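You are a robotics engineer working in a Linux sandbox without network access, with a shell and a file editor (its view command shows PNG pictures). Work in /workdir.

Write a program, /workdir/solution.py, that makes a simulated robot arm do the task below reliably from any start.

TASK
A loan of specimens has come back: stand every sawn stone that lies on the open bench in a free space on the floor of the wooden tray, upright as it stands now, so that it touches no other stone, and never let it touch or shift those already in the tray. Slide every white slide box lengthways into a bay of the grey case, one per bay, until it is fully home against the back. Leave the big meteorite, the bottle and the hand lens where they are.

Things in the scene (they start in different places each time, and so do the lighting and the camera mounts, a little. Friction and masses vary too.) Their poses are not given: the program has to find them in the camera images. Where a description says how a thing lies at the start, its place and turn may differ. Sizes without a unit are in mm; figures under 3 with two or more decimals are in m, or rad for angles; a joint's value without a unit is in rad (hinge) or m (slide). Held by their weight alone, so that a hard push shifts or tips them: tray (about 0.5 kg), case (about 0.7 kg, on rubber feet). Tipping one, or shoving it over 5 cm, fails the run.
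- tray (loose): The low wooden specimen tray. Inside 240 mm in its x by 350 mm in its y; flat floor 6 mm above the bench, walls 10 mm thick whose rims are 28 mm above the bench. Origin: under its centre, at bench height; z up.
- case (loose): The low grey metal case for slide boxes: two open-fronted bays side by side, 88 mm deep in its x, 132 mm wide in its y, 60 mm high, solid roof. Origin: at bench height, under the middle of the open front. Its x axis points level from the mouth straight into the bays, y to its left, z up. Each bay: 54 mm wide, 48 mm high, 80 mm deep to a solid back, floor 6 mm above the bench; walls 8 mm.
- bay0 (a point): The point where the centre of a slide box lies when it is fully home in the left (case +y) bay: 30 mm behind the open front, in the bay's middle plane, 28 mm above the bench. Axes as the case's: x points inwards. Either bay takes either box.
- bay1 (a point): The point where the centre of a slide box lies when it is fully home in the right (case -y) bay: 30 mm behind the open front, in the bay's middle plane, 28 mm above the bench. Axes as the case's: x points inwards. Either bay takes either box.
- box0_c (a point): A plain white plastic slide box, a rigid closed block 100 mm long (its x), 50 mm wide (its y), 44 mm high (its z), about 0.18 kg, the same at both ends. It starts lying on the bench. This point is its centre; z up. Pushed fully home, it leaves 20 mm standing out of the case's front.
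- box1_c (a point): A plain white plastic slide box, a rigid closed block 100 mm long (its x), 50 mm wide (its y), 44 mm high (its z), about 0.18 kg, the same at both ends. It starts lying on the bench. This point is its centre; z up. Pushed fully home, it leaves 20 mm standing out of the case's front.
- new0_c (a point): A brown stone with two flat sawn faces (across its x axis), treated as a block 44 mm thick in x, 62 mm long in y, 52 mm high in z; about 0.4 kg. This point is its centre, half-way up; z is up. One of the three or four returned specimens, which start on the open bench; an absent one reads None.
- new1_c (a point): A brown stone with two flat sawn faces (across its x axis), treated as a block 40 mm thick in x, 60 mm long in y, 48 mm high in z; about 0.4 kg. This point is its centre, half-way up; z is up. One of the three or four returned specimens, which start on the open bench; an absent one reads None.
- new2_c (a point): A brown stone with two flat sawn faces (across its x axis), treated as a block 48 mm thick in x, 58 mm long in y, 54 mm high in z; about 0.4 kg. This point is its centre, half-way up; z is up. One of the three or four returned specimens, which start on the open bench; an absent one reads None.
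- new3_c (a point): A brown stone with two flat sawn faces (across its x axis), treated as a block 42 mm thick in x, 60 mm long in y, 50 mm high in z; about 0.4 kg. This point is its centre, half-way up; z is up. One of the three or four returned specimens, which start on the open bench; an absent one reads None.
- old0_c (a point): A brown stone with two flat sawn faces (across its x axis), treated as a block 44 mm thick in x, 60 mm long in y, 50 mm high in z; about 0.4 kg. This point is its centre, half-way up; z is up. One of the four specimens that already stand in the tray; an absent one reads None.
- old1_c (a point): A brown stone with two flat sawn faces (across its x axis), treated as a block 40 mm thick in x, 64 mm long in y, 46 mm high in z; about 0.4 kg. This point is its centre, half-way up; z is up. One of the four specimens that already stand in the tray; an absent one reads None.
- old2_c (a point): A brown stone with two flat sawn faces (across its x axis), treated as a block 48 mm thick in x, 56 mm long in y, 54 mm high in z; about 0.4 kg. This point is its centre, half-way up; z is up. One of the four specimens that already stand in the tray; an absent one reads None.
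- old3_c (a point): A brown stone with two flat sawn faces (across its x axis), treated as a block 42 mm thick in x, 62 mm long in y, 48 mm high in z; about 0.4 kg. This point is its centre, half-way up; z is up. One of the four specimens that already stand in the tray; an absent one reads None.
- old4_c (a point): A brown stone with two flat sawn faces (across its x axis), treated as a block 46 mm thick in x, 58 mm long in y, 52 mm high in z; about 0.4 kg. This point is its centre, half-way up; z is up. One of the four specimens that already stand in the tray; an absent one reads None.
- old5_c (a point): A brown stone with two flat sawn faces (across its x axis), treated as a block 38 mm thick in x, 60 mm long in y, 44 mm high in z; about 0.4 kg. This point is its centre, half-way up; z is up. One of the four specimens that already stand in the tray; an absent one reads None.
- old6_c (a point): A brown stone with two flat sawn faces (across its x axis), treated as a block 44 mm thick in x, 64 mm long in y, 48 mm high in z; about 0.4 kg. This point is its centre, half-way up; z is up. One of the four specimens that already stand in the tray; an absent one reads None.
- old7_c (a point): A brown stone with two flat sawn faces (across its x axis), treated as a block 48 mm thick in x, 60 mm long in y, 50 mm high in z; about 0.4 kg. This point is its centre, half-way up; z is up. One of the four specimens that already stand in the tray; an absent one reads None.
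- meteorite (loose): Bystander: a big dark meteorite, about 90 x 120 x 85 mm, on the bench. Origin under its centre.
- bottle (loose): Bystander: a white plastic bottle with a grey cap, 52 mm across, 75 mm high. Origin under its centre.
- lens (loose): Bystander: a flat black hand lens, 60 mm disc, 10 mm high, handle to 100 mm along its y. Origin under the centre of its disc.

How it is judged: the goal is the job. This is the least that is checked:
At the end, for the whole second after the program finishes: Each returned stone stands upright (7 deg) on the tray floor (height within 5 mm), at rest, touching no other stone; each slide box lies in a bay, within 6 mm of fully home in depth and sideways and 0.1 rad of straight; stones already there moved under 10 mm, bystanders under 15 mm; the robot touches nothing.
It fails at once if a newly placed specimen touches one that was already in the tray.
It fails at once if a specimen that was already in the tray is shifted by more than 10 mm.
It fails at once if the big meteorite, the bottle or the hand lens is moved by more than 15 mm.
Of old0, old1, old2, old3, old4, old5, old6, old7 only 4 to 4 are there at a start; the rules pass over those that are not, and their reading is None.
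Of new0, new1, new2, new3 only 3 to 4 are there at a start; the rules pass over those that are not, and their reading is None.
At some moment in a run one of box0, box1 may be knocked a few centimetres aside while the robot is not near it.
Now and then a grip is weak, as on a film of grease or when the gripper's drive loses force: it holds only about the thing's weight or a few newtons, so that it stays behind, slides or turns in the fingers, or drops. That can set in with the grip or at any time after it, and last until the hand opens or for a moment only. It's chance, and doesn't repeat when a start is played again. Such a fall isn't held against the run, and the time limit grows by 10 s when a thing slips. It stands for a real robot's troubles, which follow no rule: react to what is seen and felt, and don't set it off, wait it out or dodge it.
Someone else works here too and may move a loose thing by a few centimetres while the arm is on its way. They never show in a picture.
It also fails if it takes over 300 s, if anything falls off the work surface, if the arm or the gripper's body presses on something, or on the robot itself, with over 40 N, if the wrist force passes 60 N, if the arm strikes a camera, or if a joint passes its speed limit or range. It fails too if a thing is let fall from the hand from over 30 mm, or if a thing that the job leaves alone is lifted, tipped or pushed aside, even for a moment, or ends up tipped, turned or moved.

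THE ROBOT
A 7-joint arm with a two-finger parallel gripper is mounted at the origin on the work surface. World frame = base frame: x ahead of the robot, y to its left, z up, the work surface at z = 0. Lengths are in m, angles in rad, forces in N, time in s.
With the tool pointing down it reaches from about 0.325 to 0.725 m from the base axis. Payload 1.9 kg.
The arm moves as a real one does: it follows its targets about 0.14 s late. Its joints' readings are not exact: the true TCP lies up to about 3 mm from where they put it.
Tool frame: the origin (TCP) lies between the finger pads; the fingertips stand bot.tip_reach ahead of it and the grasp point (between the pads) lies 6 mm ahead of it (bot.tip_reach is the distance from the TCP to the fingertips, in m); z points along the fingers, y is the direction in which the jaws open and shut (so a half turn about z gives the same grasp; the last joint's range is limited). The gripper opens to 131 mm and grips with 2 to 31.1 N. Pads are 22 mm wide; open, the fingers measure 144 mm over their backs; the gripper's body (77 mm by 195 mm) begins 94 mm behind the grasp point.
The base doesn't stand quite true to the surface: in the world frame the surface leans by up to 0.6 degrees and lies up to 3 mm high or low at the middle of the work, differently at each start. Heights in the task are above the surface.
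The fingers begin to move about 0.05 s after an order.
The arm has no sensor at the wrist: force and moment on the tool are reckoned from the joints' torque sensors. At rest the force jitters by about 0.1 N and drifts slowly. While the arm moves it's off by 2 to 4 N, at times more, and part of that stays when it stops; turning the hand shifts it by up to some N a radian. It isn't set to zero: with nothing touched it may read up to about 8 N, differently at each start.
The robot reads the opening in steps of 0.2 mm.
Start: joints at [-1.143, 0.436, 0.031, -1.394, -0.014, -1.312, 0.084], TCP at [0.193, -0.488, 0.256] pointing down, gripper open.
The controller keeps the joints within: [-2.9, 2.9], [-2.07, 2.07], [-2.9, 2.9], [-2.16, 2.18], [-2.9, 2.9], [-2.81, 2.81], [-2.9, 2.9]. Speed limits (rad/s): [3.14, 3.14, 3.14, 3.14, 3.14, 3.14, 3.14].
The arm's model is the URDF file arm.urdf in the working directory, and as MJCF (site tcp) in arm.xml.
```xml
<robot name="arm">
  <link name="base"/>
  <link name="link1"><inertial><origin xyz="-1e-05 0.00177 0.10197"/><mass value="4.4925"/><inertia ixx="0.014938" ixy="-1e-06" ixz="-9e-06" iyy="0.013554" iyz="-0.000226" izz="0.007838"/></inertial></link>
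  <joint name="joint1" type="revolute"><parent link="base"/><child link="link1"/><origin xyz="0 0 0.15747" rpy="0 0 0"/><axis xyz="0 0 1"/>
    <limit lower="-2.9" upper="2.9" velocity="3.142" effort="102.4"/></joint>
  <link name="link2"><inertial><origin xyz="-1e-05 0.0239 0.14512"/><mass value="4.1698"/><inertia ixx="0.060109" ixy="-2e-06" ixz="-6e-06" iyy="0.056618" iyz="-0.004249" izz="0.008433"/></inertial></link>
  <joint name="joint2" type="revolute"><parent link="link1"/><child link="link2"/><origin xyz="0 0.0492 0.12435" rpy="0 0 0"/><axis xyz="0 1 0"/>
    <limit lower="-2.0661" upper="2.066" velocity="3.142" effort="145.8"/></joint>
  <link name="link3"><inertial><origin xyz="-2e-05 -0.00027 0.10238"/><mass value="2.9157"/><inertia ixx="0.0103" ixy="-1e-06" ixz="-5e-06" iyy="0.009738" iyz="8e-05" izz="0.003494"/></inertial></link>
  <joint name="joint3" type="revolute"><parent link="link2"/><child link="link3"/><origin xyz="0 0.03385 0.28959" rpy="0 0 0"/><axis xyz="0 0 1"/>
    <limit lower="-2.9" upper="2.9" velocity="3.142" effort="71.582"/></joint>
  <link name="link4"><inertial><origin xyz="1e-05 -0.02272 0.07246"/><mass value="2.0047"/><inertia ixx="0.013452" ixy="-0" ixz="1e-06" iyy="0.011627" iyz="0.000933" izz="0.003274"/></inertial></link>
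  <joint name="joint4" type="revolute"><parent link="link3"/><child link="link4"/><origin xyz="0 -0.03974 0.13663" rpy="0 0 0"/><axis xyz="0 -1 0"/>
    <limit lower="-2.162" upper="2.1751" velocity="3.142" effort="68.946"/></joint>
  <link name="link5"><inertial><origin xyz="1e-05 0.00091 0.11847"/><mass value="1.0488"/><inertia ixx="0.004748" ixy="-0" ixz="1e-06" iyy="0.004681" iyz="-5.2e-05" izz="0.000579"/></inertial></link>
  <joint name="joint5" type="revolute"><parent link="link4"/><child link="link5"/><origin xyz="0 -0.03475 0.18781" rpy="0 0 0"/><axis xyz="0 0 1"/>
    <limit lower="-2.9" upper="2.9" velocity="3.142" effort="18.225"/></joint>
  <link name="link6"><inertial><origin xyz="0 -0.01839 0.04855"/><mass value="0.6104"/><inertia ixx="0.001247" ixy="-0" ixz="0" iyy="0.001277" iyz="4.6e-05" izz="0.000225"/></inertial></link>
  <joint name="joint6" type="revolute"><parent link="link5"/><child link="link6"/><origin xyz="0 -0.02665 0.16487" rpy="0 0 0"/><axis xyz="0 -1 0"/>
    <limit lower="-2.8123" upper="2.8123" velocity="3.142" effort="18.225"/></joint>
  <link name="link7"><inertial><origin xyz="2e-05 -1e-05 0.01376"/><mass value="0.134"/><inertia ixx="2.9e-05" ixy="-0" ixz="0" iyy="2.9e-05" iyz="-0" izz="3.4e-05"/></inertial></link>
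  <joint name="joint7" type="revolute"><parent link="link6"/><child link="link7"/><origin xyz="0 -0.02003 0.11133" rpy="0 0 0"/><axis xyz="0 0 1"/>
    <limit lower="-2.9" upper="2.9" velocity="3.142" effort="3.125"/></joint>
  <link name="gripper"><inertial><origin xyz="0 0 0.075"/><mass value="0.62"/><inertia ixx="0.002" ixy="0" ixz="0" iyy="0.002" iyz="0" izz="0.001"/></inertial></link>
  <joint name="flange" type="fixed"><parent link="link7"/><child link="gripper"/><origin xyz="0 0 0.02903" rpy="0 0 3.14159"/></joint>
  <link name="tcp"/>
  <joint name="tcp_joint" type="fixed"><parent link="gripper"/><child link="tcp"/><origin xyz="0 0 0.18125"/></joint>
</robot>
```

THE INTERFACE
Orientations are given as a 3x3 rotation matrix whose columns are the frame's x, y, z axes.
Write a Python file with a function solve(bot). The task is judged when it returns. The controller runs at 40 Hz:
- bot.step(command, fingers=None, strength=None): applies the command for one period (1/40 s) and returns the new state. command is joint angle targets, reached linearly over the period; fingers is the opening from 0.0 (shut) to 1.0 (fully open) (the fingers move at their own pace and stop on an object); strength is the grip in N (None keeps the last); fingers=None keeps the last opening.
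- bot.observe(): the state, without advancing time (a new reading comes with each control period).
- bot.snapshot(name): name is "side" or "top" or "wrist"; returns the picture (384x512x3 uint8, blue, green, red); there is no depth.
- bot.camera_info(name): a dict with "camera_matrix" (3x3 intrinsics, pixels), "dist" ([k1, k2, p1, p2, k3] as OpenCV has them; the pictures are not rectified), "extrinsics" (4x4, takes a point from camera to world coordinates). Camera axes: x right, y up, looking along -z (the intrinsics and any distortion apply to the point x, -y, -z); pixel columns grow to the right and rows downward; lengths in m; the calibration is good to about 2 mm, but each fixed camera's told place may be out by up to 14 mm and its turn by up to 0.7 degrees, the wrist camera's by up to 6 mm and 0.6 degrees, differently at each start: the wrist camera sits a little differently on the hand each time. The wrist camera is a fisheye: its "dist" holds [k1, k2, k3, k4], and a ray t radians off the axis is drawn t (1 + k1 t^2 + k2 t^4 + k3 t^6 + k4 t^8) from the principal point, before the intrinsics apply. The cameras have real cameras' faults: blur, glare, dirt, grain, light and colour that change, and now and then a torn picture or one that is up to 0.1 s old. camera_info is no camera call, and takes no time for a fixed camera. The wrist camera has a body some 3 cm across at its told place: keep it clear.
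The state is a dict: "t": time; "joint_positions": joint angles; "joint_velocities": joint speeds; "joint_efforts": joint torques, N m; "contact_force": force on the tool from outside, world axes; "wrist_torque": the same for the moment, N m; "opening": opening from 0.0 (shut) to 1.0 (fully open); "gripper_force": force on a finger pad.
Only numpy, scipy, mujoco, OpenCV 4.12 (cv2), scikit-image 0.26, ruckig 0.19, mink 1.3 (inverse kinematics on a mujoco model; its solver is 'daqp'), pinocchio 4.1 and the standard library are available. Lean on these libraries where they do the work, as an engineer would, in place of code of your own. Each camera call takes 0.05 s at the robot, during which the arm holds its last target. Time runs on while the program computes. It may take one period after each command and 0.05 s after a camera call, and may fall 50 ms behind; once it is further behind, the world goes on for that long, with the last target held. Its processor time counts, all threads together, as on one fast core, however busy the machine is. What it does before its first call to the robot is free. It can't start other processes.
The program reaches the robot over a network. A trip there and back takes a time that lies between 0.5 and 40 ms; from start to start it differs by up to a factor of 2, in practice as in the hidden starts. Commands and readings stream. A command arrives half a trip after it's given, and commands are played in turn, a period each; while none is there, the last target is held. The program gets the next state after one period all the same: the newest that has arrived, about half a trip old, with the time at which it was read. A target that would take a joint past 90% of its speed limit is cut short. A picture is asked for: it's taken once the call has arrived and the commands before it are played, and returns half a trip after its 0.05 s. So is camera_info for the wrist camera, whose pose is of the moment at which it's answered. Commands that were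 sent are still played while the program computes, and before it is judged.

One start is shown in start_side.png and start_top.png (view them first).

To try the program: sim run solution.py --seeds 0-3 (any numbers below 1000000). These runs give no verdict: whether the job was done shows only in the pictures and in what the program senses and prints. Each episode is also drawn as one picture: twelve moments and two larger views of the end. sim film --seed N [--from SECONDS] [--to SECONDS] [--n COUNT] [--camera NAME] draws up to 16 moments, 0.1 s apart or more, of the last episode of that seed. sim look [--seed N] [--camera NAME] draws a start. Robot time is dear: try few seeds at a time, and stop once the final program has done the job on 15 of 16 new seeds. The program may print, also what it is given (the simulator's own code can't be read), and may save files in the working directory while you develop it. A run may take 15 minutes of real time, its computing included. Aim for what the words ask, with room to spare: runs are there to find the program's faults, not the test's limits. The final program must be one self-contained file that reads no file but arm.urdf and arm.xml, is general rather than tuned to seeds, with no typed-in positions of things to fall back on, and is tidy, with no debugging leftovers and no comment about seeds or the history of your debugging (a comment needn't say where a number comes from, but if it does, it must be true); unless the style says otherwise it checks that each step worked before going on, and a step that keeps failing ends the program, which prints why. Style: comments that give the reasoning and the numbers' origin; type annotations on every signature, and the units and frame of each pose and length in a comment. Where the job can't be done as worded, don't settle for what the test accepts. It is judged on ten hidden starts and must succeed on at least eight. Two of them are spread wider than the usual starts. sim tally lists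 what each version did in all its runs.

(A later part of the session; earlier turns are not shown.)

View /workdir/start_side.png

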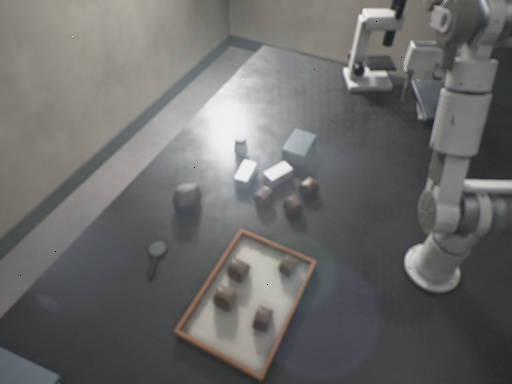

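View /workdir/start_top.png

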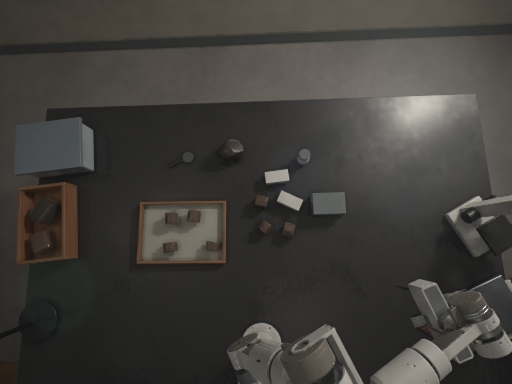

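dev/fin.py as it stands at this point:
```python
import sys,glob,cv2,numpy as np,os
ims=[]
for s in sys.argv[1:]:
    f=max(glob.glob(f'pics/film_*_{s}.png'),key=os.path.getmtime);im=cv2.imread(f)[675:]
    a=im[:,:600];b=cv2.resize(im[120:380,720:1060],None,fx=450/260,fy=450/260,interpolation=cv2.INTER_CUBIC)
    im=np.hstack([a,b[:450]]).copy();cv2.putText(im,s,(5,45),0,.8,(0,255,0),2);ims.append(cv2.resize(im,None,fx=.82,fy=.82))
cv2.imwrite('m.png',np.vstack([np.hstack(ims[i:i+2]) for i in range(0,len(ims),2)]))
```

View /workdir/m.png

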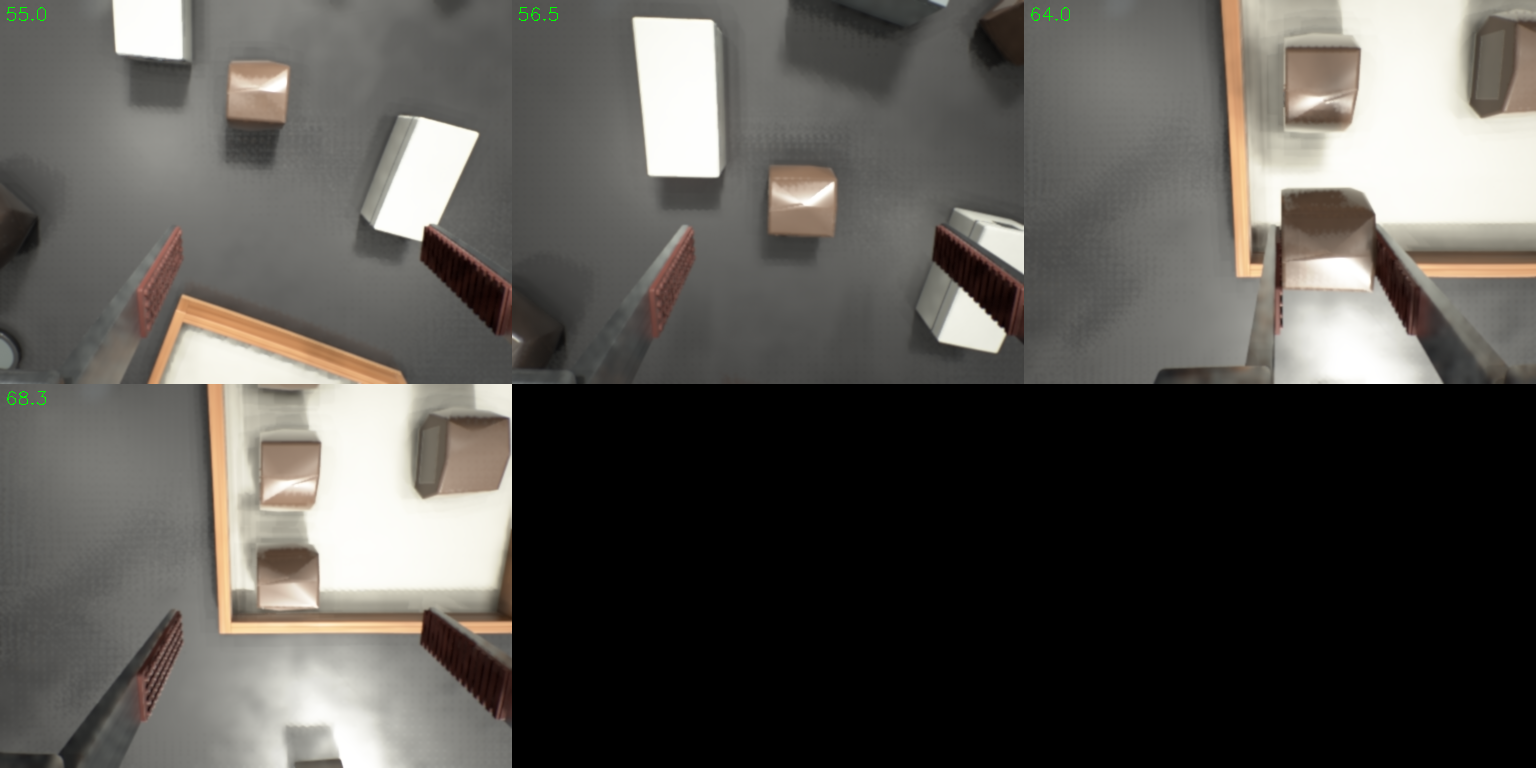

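```bash
cd /workdir; md5sum solution.py; sim run solution.py --seeds 200-203 | grep -v -e 'stands in' -e drawn -e printed; sim run solution.py --seeds 204-207 | grep -v -e 'stands in' -e drawn -e printed; python dev/fin.py 200 201 202 203 204 205 206 207
```

View /workdir/m.png

```text
2777a41885ba6de2fe45f1510239c0f9  solution.py
seed 200: ran (168.95 s, 4.07 s of it while the program computed)
  peaks (forces smoothed over 0.04 s; joint_speed as a share of its limit): {'wrist_N': 7.12, 'joint_speed': 0.67}
      17.2 s  found 4 stones in the tray, 3 on the bench, and 2 boxes
     100.1 s  a box is home, 79.8 mm deep
     117.2 s  setback: the box sags in the grip
     158.8 s  a box is home, 79.6 mm deep
     167.5 s  done
seed 201: ran (149.62 s, 4.11 s of it while the program computed)
  peaks (forces smoothed over 0.04 s; joint_speed as a share of its limit): {'wrist_N': 6.32, 'joint_speed': 0.67}; upsets: ['box1 knocked at 11.5 s']
      17.2 s  found 4 stones in the tray, 3 on the bench, and 1 boxes
      99.2 s  a box is home, 80.7 mm deep
     139.5 s  a box is home, 80.6 mm deep
     148.2 s  done
seed 202: ran (157.25 s, 3.92 s of it while the program computed)
  peaks (forces smoothed over 0.04 s; joint_speed as a share of its limit): {'wrist_N': 6.05, 'joint_speed': 0.67}; upsets: ['box0 knocked at 36.0 s']
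      17.3 s  found 4 stones in the tray, 4 on the bench, and 2 boxes
      84.5 s  the stone had slid 4 mm in the fingers
     116.7 s  a box is home, 80.2 mm deep
     147.1 s  a box is home, 80.3 mm deep
     155.8 s  done
seed 203: ran (158.9 s, 3.27 s of it while the program computed)
  peaks (forces smoothed over 0.04 s; joint_speed as a share of its limit): {'wrist_N': 6.3, 'joint_speed': 0.66}; upsets: ['box1 knocked at 15.7 s', 'new0 was moved 23 mm at 20.5 s']
      17.4 s  found 4 stones in the tray, 4 on the bench, and 2 boxes
     117.4 s  a box is home, 80.0 mm deep
     148.7 s  a box is home, 80.0 mm deep
     157.4 s  done
4 run
seed 204: ran (161.86 s, 3.65 s of it while the program computed)
  peaks (forces smoothed over 0.04 s; joint_speed as a share of its limit): {'wrist_N': 5.71, 'joint_speed': 0.67}; upsets: ['box0 knocked at 25.5 s']
      17.4 s  found 4 stones in the tray, 4 on the bench, and 2 boxes
     119.0 s  a box is home, 80.4 mm deep
     151.8 s  a box is home, 80.3 mm deep
     160.4 s  done
seed 205: ran (158.7 s, 3.57 s of it while the program computed)
  peaks (forces smoothed over 0.04 s; joint_speed as a share of its limit): {'wrist_N': 6.36, 'joint_speed': 0.67}; upsets: ['box0 knocked at 14.4 s', 'new0 was moved 21 mm at 20.4 s']
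      17.7 s  found 4 stones in the tray, 4 on the bench, and 2 boxes
     117.0 s  a box is home, 80.2 mm deep
     148.3 s  a box is home, 80.5 mm deep
     157.2 s  done
seed 206: ran (175.73 s, 4.34 s of it while the program computed)
  peaks (forces smoothed over 0.04 s; joint_speed as a share of its limit): {'wrist_N': 5.58, 'joint_speed': 0.67}; upsets: ['new0 was moved 22 mm at 20.2 s', 'box1 knocked at 64.0 s']
      17.5 s  found 4 stones in the tray, 4 on the bench, and 2 boxes
      92.5 s  setback: the box slipped from the fingers
     134.6 s  a box is home, 80.3 mm deep
     165.6 s  a box is home, 80.4 mm deep
     174.3 s  done
seed 207: ran (154.07 s, 4.14 s of it while the program computed)
  peaks (forces smoothed over 0.04 s; joint_speed as a share of its limit): {'wrist_N': 6.69, 'joint_speed': 0.67}; upsets: ['new0 was moved 16 mm at 14.9 s', 'box1 knocked at 49.1 s']
      17.7 s  found 4 stones in the tray, 4 on the bench, and 2 boxes
     113.2 s  a box is home, 80.0 mm deep
     143.9 s  a box is home, 79.7 mm deep
     152.6 s  done
4 run
```

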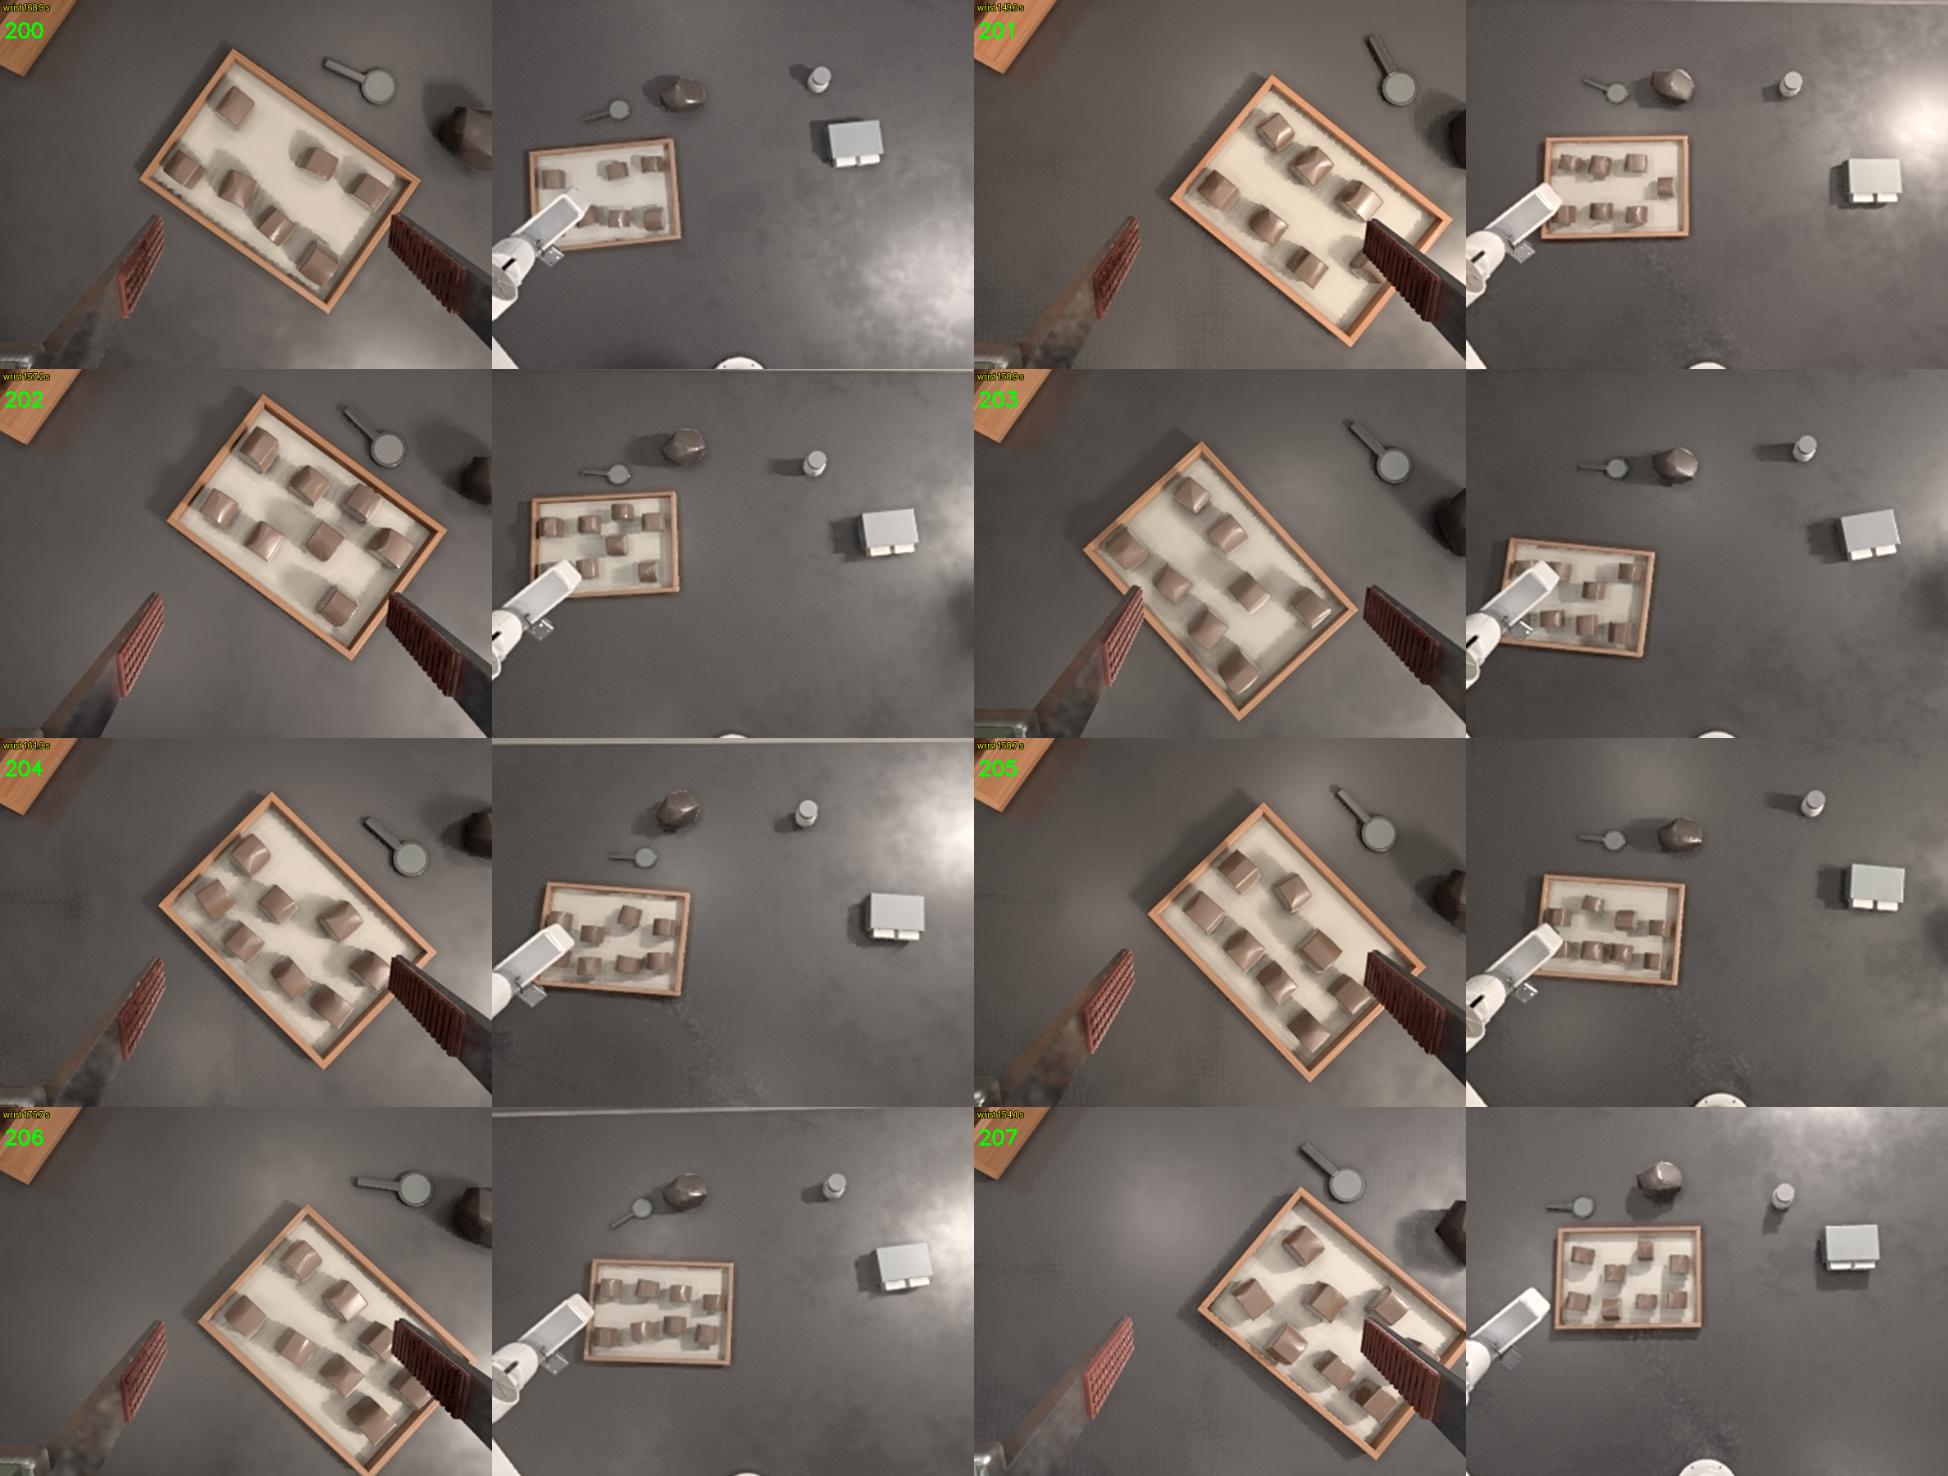

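```bash
cd /workdir; sim run solution.py --seeds 208-211 | grep -v -e 'stands in' -e drawn -e printed; sim run solution.py --seeds 212-215 | grep -v -e 'stands in' -e drawn -e printed; python dev/fin.py 208 209 210 211 212 213 214 215
```

View /workdir/m.png

```text
seed 208: ran (166.77 s, 4.59 s of it while the program computed)
  peaks (forces smoothed over 0.04 s; joint_speed as a share of its limit): {'wrist_N': 9.46, 'joint_speed': 0.67}; upsets: ['box0 knocked at 33.4 s']
      17.8 s  found 4 stones in the tray, 2 on the bench, and 2 boxes
      88.5 s  a box is home, 80.4 mm deep
     122.2 s  a box is home, 80.4 mm deep
     131.0 s  setback: a stone or a box cannot be found
     139.3 s  setback: a stone or a box cannot be found
     147.6 s  setback: a stone or a box cannot be found
     155.8 s  setback: a stone or a box cannot be found
     164.2 s  setback: a stone or a box cannot be found
     165.4 s  giving up: five setbacks in a row, the last: a stone or a box cannot be found
seed 209: ran (155.85 s, 3.44 s of it while the program computed)
  peaks (forces smoothed over 0.04 s; joint_speed as a share of its limit): {'wrist_N': 14.55, 'joint_speed': 0.67}
      17.1 s  found 4 stones in the tray, 4 on the bench, and 2 boxes
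      32.5 s  the stone had slid 9 mm in the fingers
     115.6 s  a box is home, 79.6 mm deep
     145.6 s  a box is home, 79.6 mm deep
     154.4 s  done
seed 210: ran (161.18 s, 3.77 s of it while the program computed)
  peaks (forces smoothed over 0.04 s; joint_speed as a share of its limit): {'wrist_N': 6.3, 'joint_speed': 0.66}; upsets: ['new0 was moved 23 mm at 16.8 s', 'box0 knocked at 46.6 s']
      17.9 s  found 4 stones in the tray, 4 on the bench, and 2 boxes
     119.5 s  a box is home, 79.9 mm deep
     150.9 s  a box is home, 79.9 mm deep
     159.7 s  done
seed 211: ran (156.18 s, 4.4 s of it while the program computed)
  peaks (forces smoothed over 0.04 s; joint_speed as a share of its limit): {'wrist_N': 12.57, 'joint_speed': 0.67}; upsets: ['new1 was moved 22 mm at 20.0 s', 'box1 knocked at 30.0 s']
      17.6 s  found 4 stones in the tray, 3 on the bench, and 2 boxes
      93.1 s  setback: a finger landed on something behind the box
     114.7 s  a box is home, 80.0 mm deep
     146.1 s  a box is home, 80.3 mm deep
     154.8 s  done
4 run
seed 212: ran (196.04 s, 5.05 s of it while the program computed)
  peaks (forces smoothed over 0.04 s; joint_speed as a share of its limit): {'wrist_N': 6.76, 'joint_speed': 0.67}
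      17.3 s  found 4 stones in the tray, 4 on the bench, and 2 boxes
      26.5 s  setback: the stone slipped from the fingers
      45.5 s  setback: the stone slipped from the fingers
     153.7 s  a box is home, 80.0 mm deep
     186.0 s  a box is home, 79.8 mm deep
     194.6 s  done
seed 213: ran (188.6 s, 4.03 s of it while the program computed)
  peaks (forces smoothed over 0.04 s; joint_speed as a share of its limit): {'wrist_N': 6.88, 'joint_speed': 0.67}
      17.5 s  found 4 stones in the tray, 4 on the bench, and 2 boxes
     106.5 s  setback: the box sags in the grip
     147.3 s  a box is home, 79.6 mm deep
     178.6 s  a box is home, 79.8 mm deep
     187.2 s  done
seed 214: ran (143.27 s, 4.02 s of it while the program computed)
  peaks (forces smoothed over 0.04 s; joint_speed as a share of its limit): {'wrist_N': 6.07, 'joint_speed': 0.67}; upsets: ['new1 was moved 24 mm at 16.3 s', 'box1 knocked at 23.3 s']
      17.4 s  found 4 stones in the tray, 3 on the bench, and 2 boxes
     101.8 s  a box is home, 80.2 mm deep
     133.1 s  a box is home, 80.3 mm deep
     141.8 s  done
seed 215: ran (180.05 s, 3.8 s of it while the program computed)
  peaks (forces smoothed over 0.04 s; joint_speed as a share of its limit): {'wrist_N': 6.74, 'joint_speed': 0.67}; upsets: ['new0 was moved 25 mm at 16.2 s', 'box0 knocked at 64.5 s']
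      17.2 s  found 4 stones in the tray, 4 on the bench, and 2 boxes
     121.9 s  a box is home, 79.8 mm deep
     129.1 s  setback: the box slipped from the fingers
     152.6 s  the box had slid 5 mm in the fingers
     170.0 s  a box is home, 80.0 mm deep
     178.6 s  done
4 run
```

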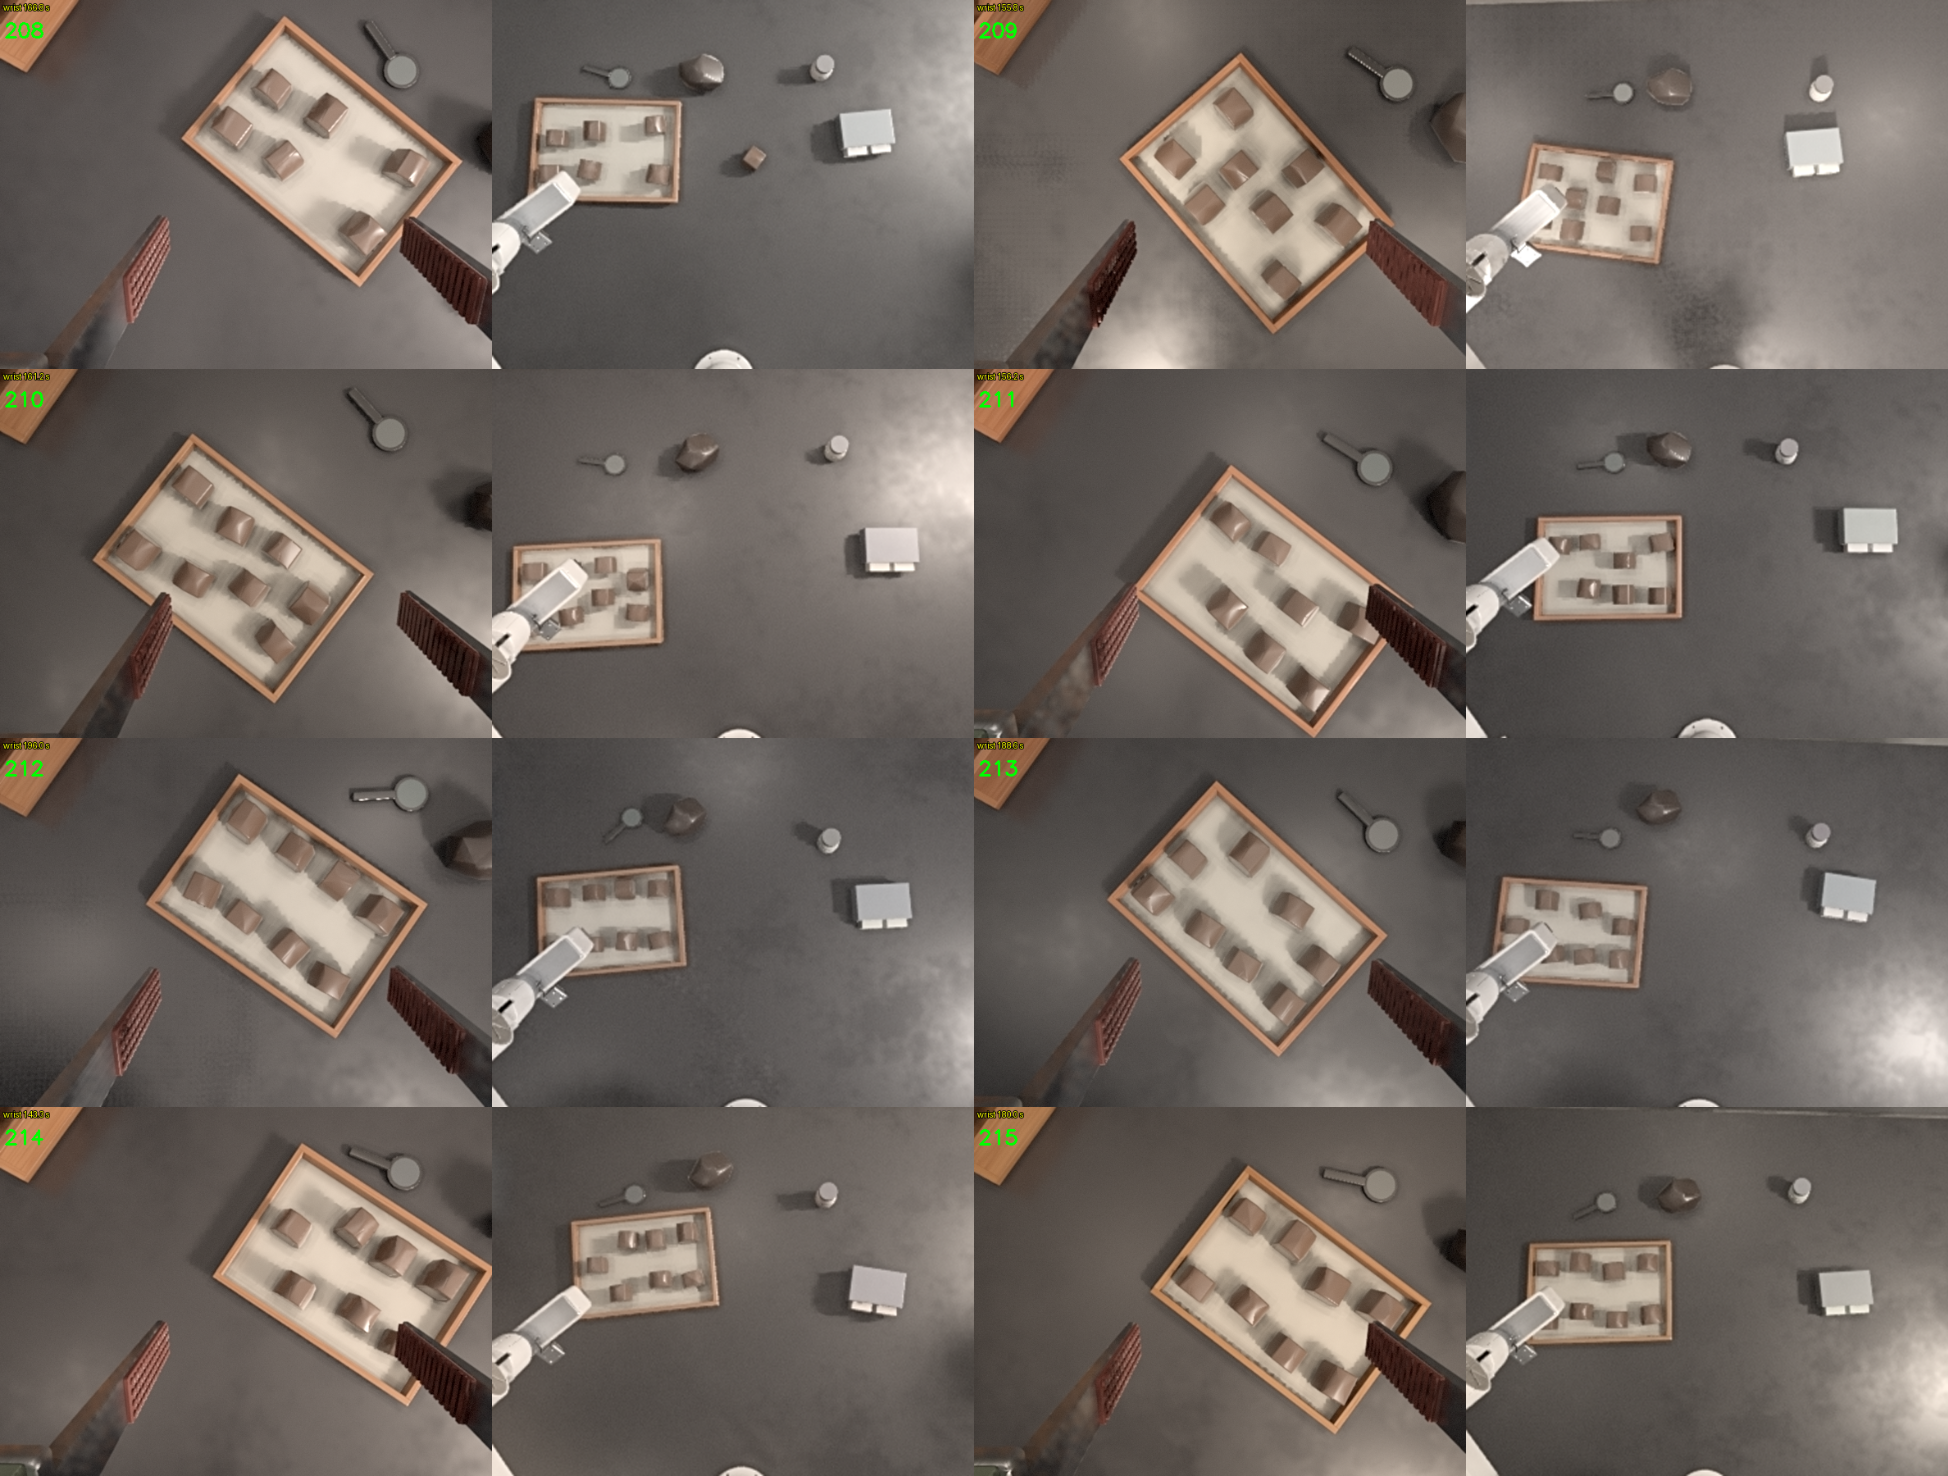

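```bash
cd /workdir; sim film --seed 211 --from 84 --to 94 --n 8 --camera wrist; sim film --seed 208 --from 1.6 --to 17 --n 12 --camera wrist; sim tally | tail -15; md5sum solution.py; python - <<'E'
import cv2,glob,os,numpy as np
a,b=[cv2.imread(max(glob.glob(f'/workdir/pics/part_*_{s}.png'),key=os.path.getmtime)) for s in (211,208)]
w=min(a.shape[1],b.shape[1]);cv2.imwrite('/workdir/m.png',np.vstack([a[:,:w],b[:,:w]]))
E
```

View /workdir/m.png

```text
picture: /workdir/pics/part_1_211.png
picture: /workdir/pics/part_2_208.png
versions 1-7: 18 runs
version 8, dev/logged.py: 1 runs, on seeds 4; peak wrist force 6 N, highest fall 0 mm, largest shift of a thing to be left alone 0 mm
version 9, dev/logged.py: 3 runs, on seeds 1-3; peak wrist force 12 N, highest fall 0 mm, largest shift of a thing to be left alone 0 mm
version 10, dev/logged.py: 5 runs, on seeds 2,5-8; peak wrist force 7 N, highest fall 0 mm, largest shift of a thing to be left alone 0 mm
version 11, dev/logged.py: 4 runs, on seeds 9-12; peak wrist force 8 N, highest fall 0 mm, largest shift of a thing to be left alone 0 mm
version 12, dev/f1.py: 1 runs, on seeds 4; peak wrist force 6 N, highest fall 0 mm, largest shift of a thing to be left alone 0 mm
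version 13, dev/f2.py: 1 runs, on seeds 5; peak wrist force 7 N, highest fall 34 mm, largest shift of a thing to be left alone 0 mm
version 14, dev/logged.py: 2 runs, on seeds 1-2; peak wrist force 7 N, highest fall 0 mm, largest shift of a thing to be left alone 0 mm
version 15, solution.py: 8 runs, on seeds 100-107; peak wrist force 7 N, highest fall 32 mm, largest shift of a thing to be left alone 0 mm
version 16, dev/logged.py: 2 runs, on seeds 105,107; peak wrist force 7 N, highest fall 0 mm, largest shift of a thing to be left alone 0 mm
version 17, dev/logged.py: 1 runs, on seeds 105; peak wrist force 7 N, highest fall 0 mm, largest shift of a thing to be left alone 0 mm
version 18, dev/logged.py: 1 runs, on seeds 105; peak wrist force 15 N, highest fall 0 mm, largest shift of a thing to be left alone 0 mm
version 19, solution.py as it stands: 16 runs, on seeds 200-215; peak wrist force 15 N, highest fall 0 mm, largest shift of a thing to be left alone 0 mm
2777a41885ba6de2fe45f1510239c0f9  solution.py
```

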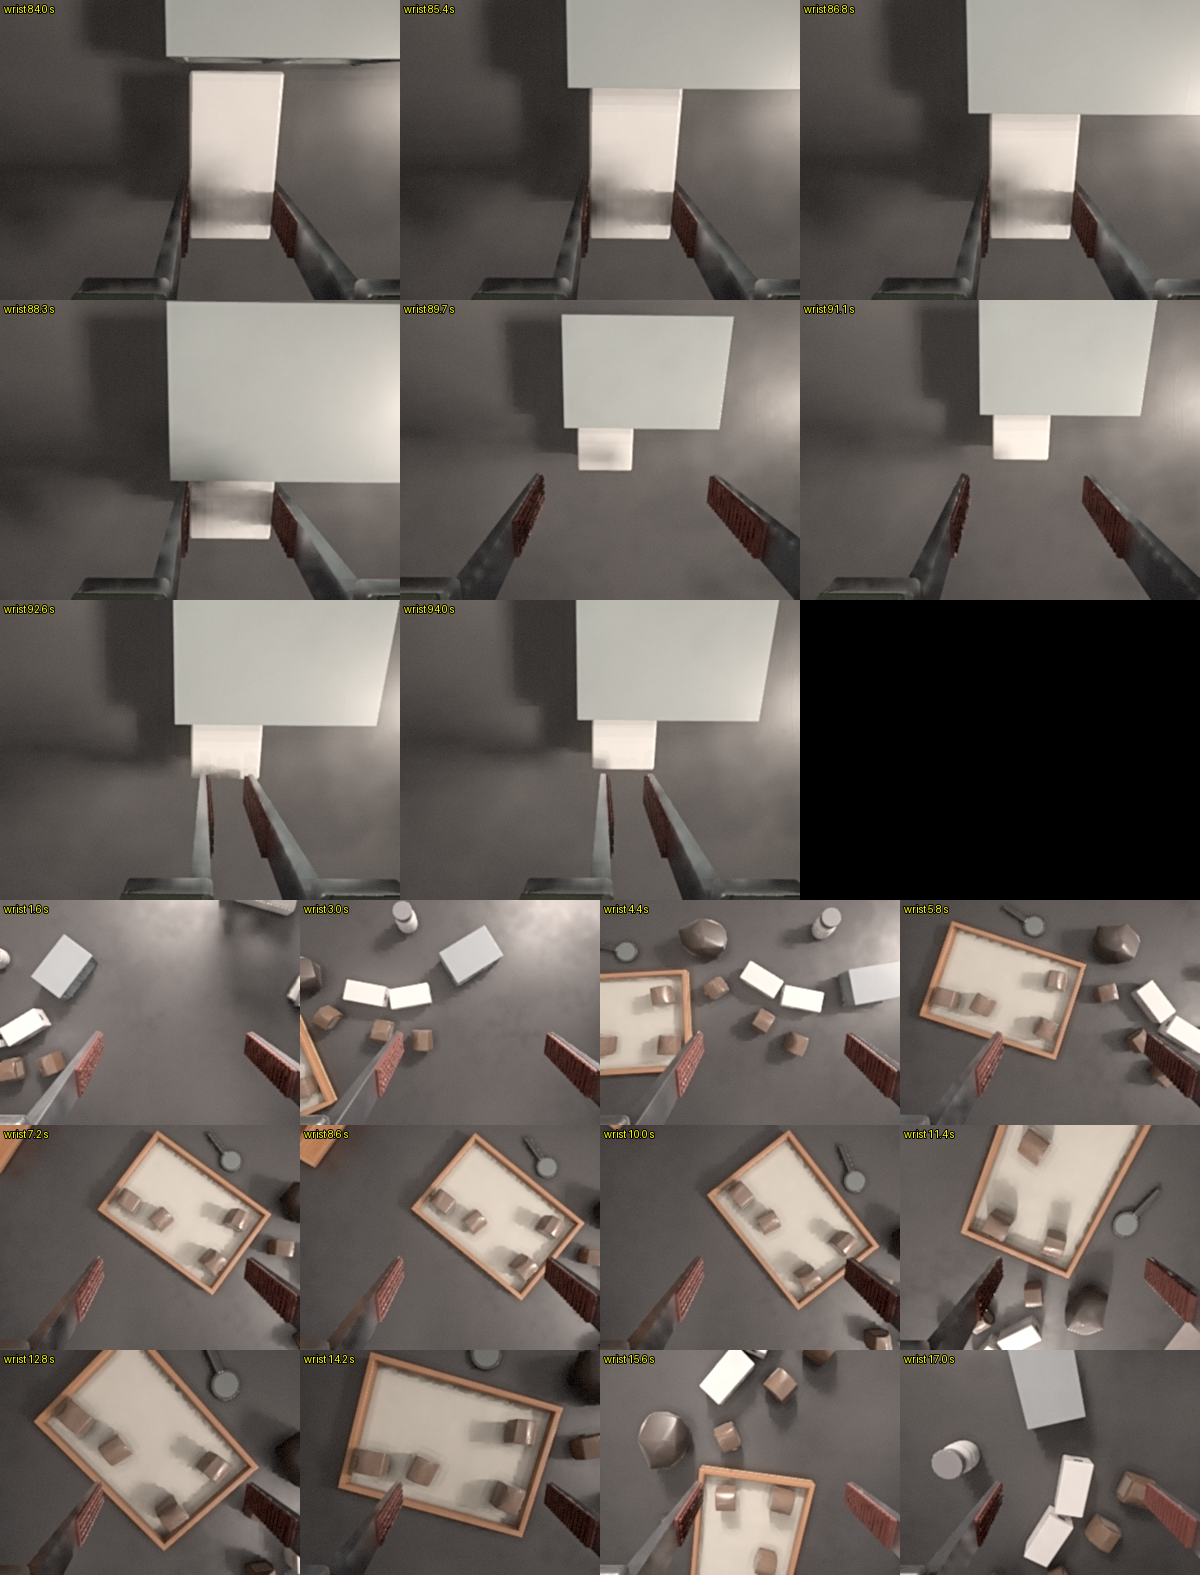

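```bash
cd /workdir; sim film --seed 104 --from 43.1 --to 44.7 --n 16 --camera wrist; cp $(ls -t pics/part_*_104.png | head -1) m.png
```

View /workdir/m.png

```text
picture: /workdir/pics/part_3_104.png
```

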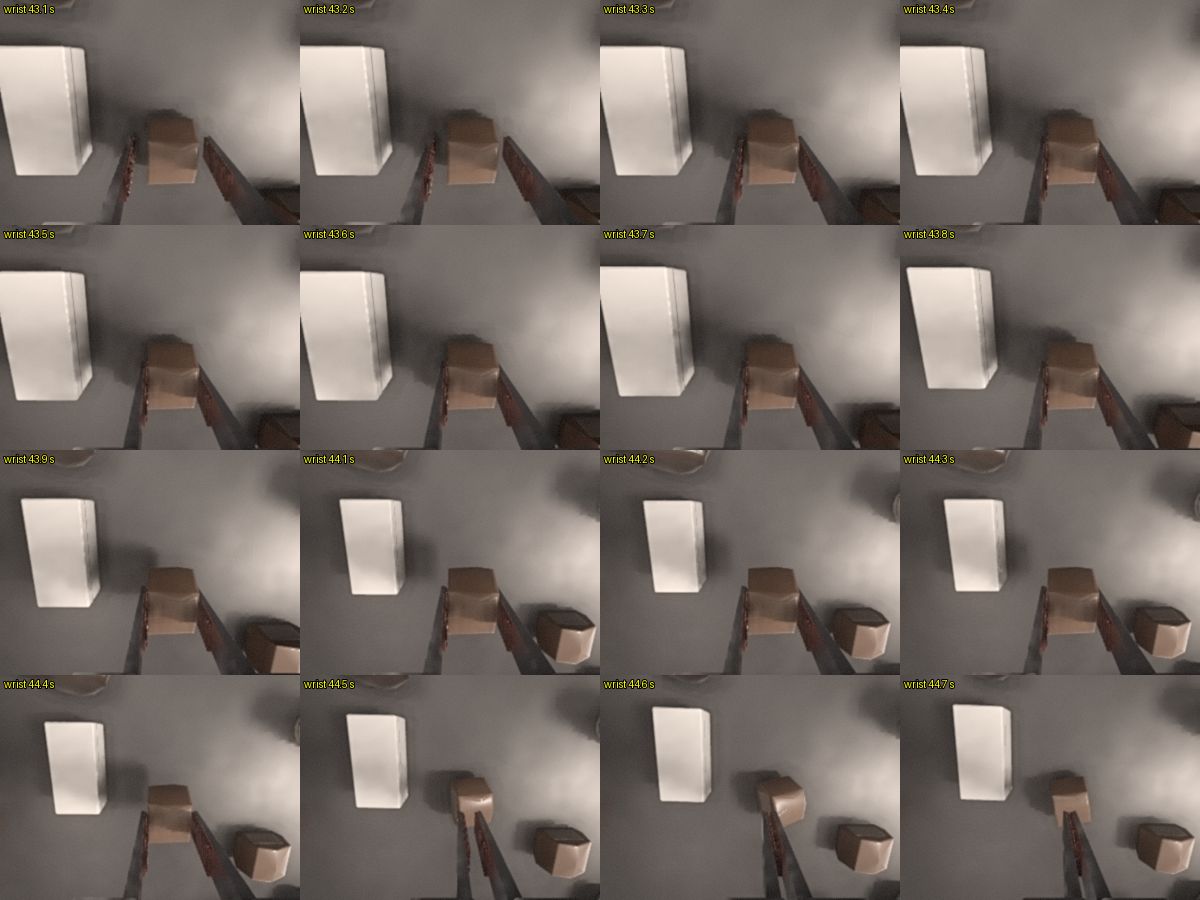

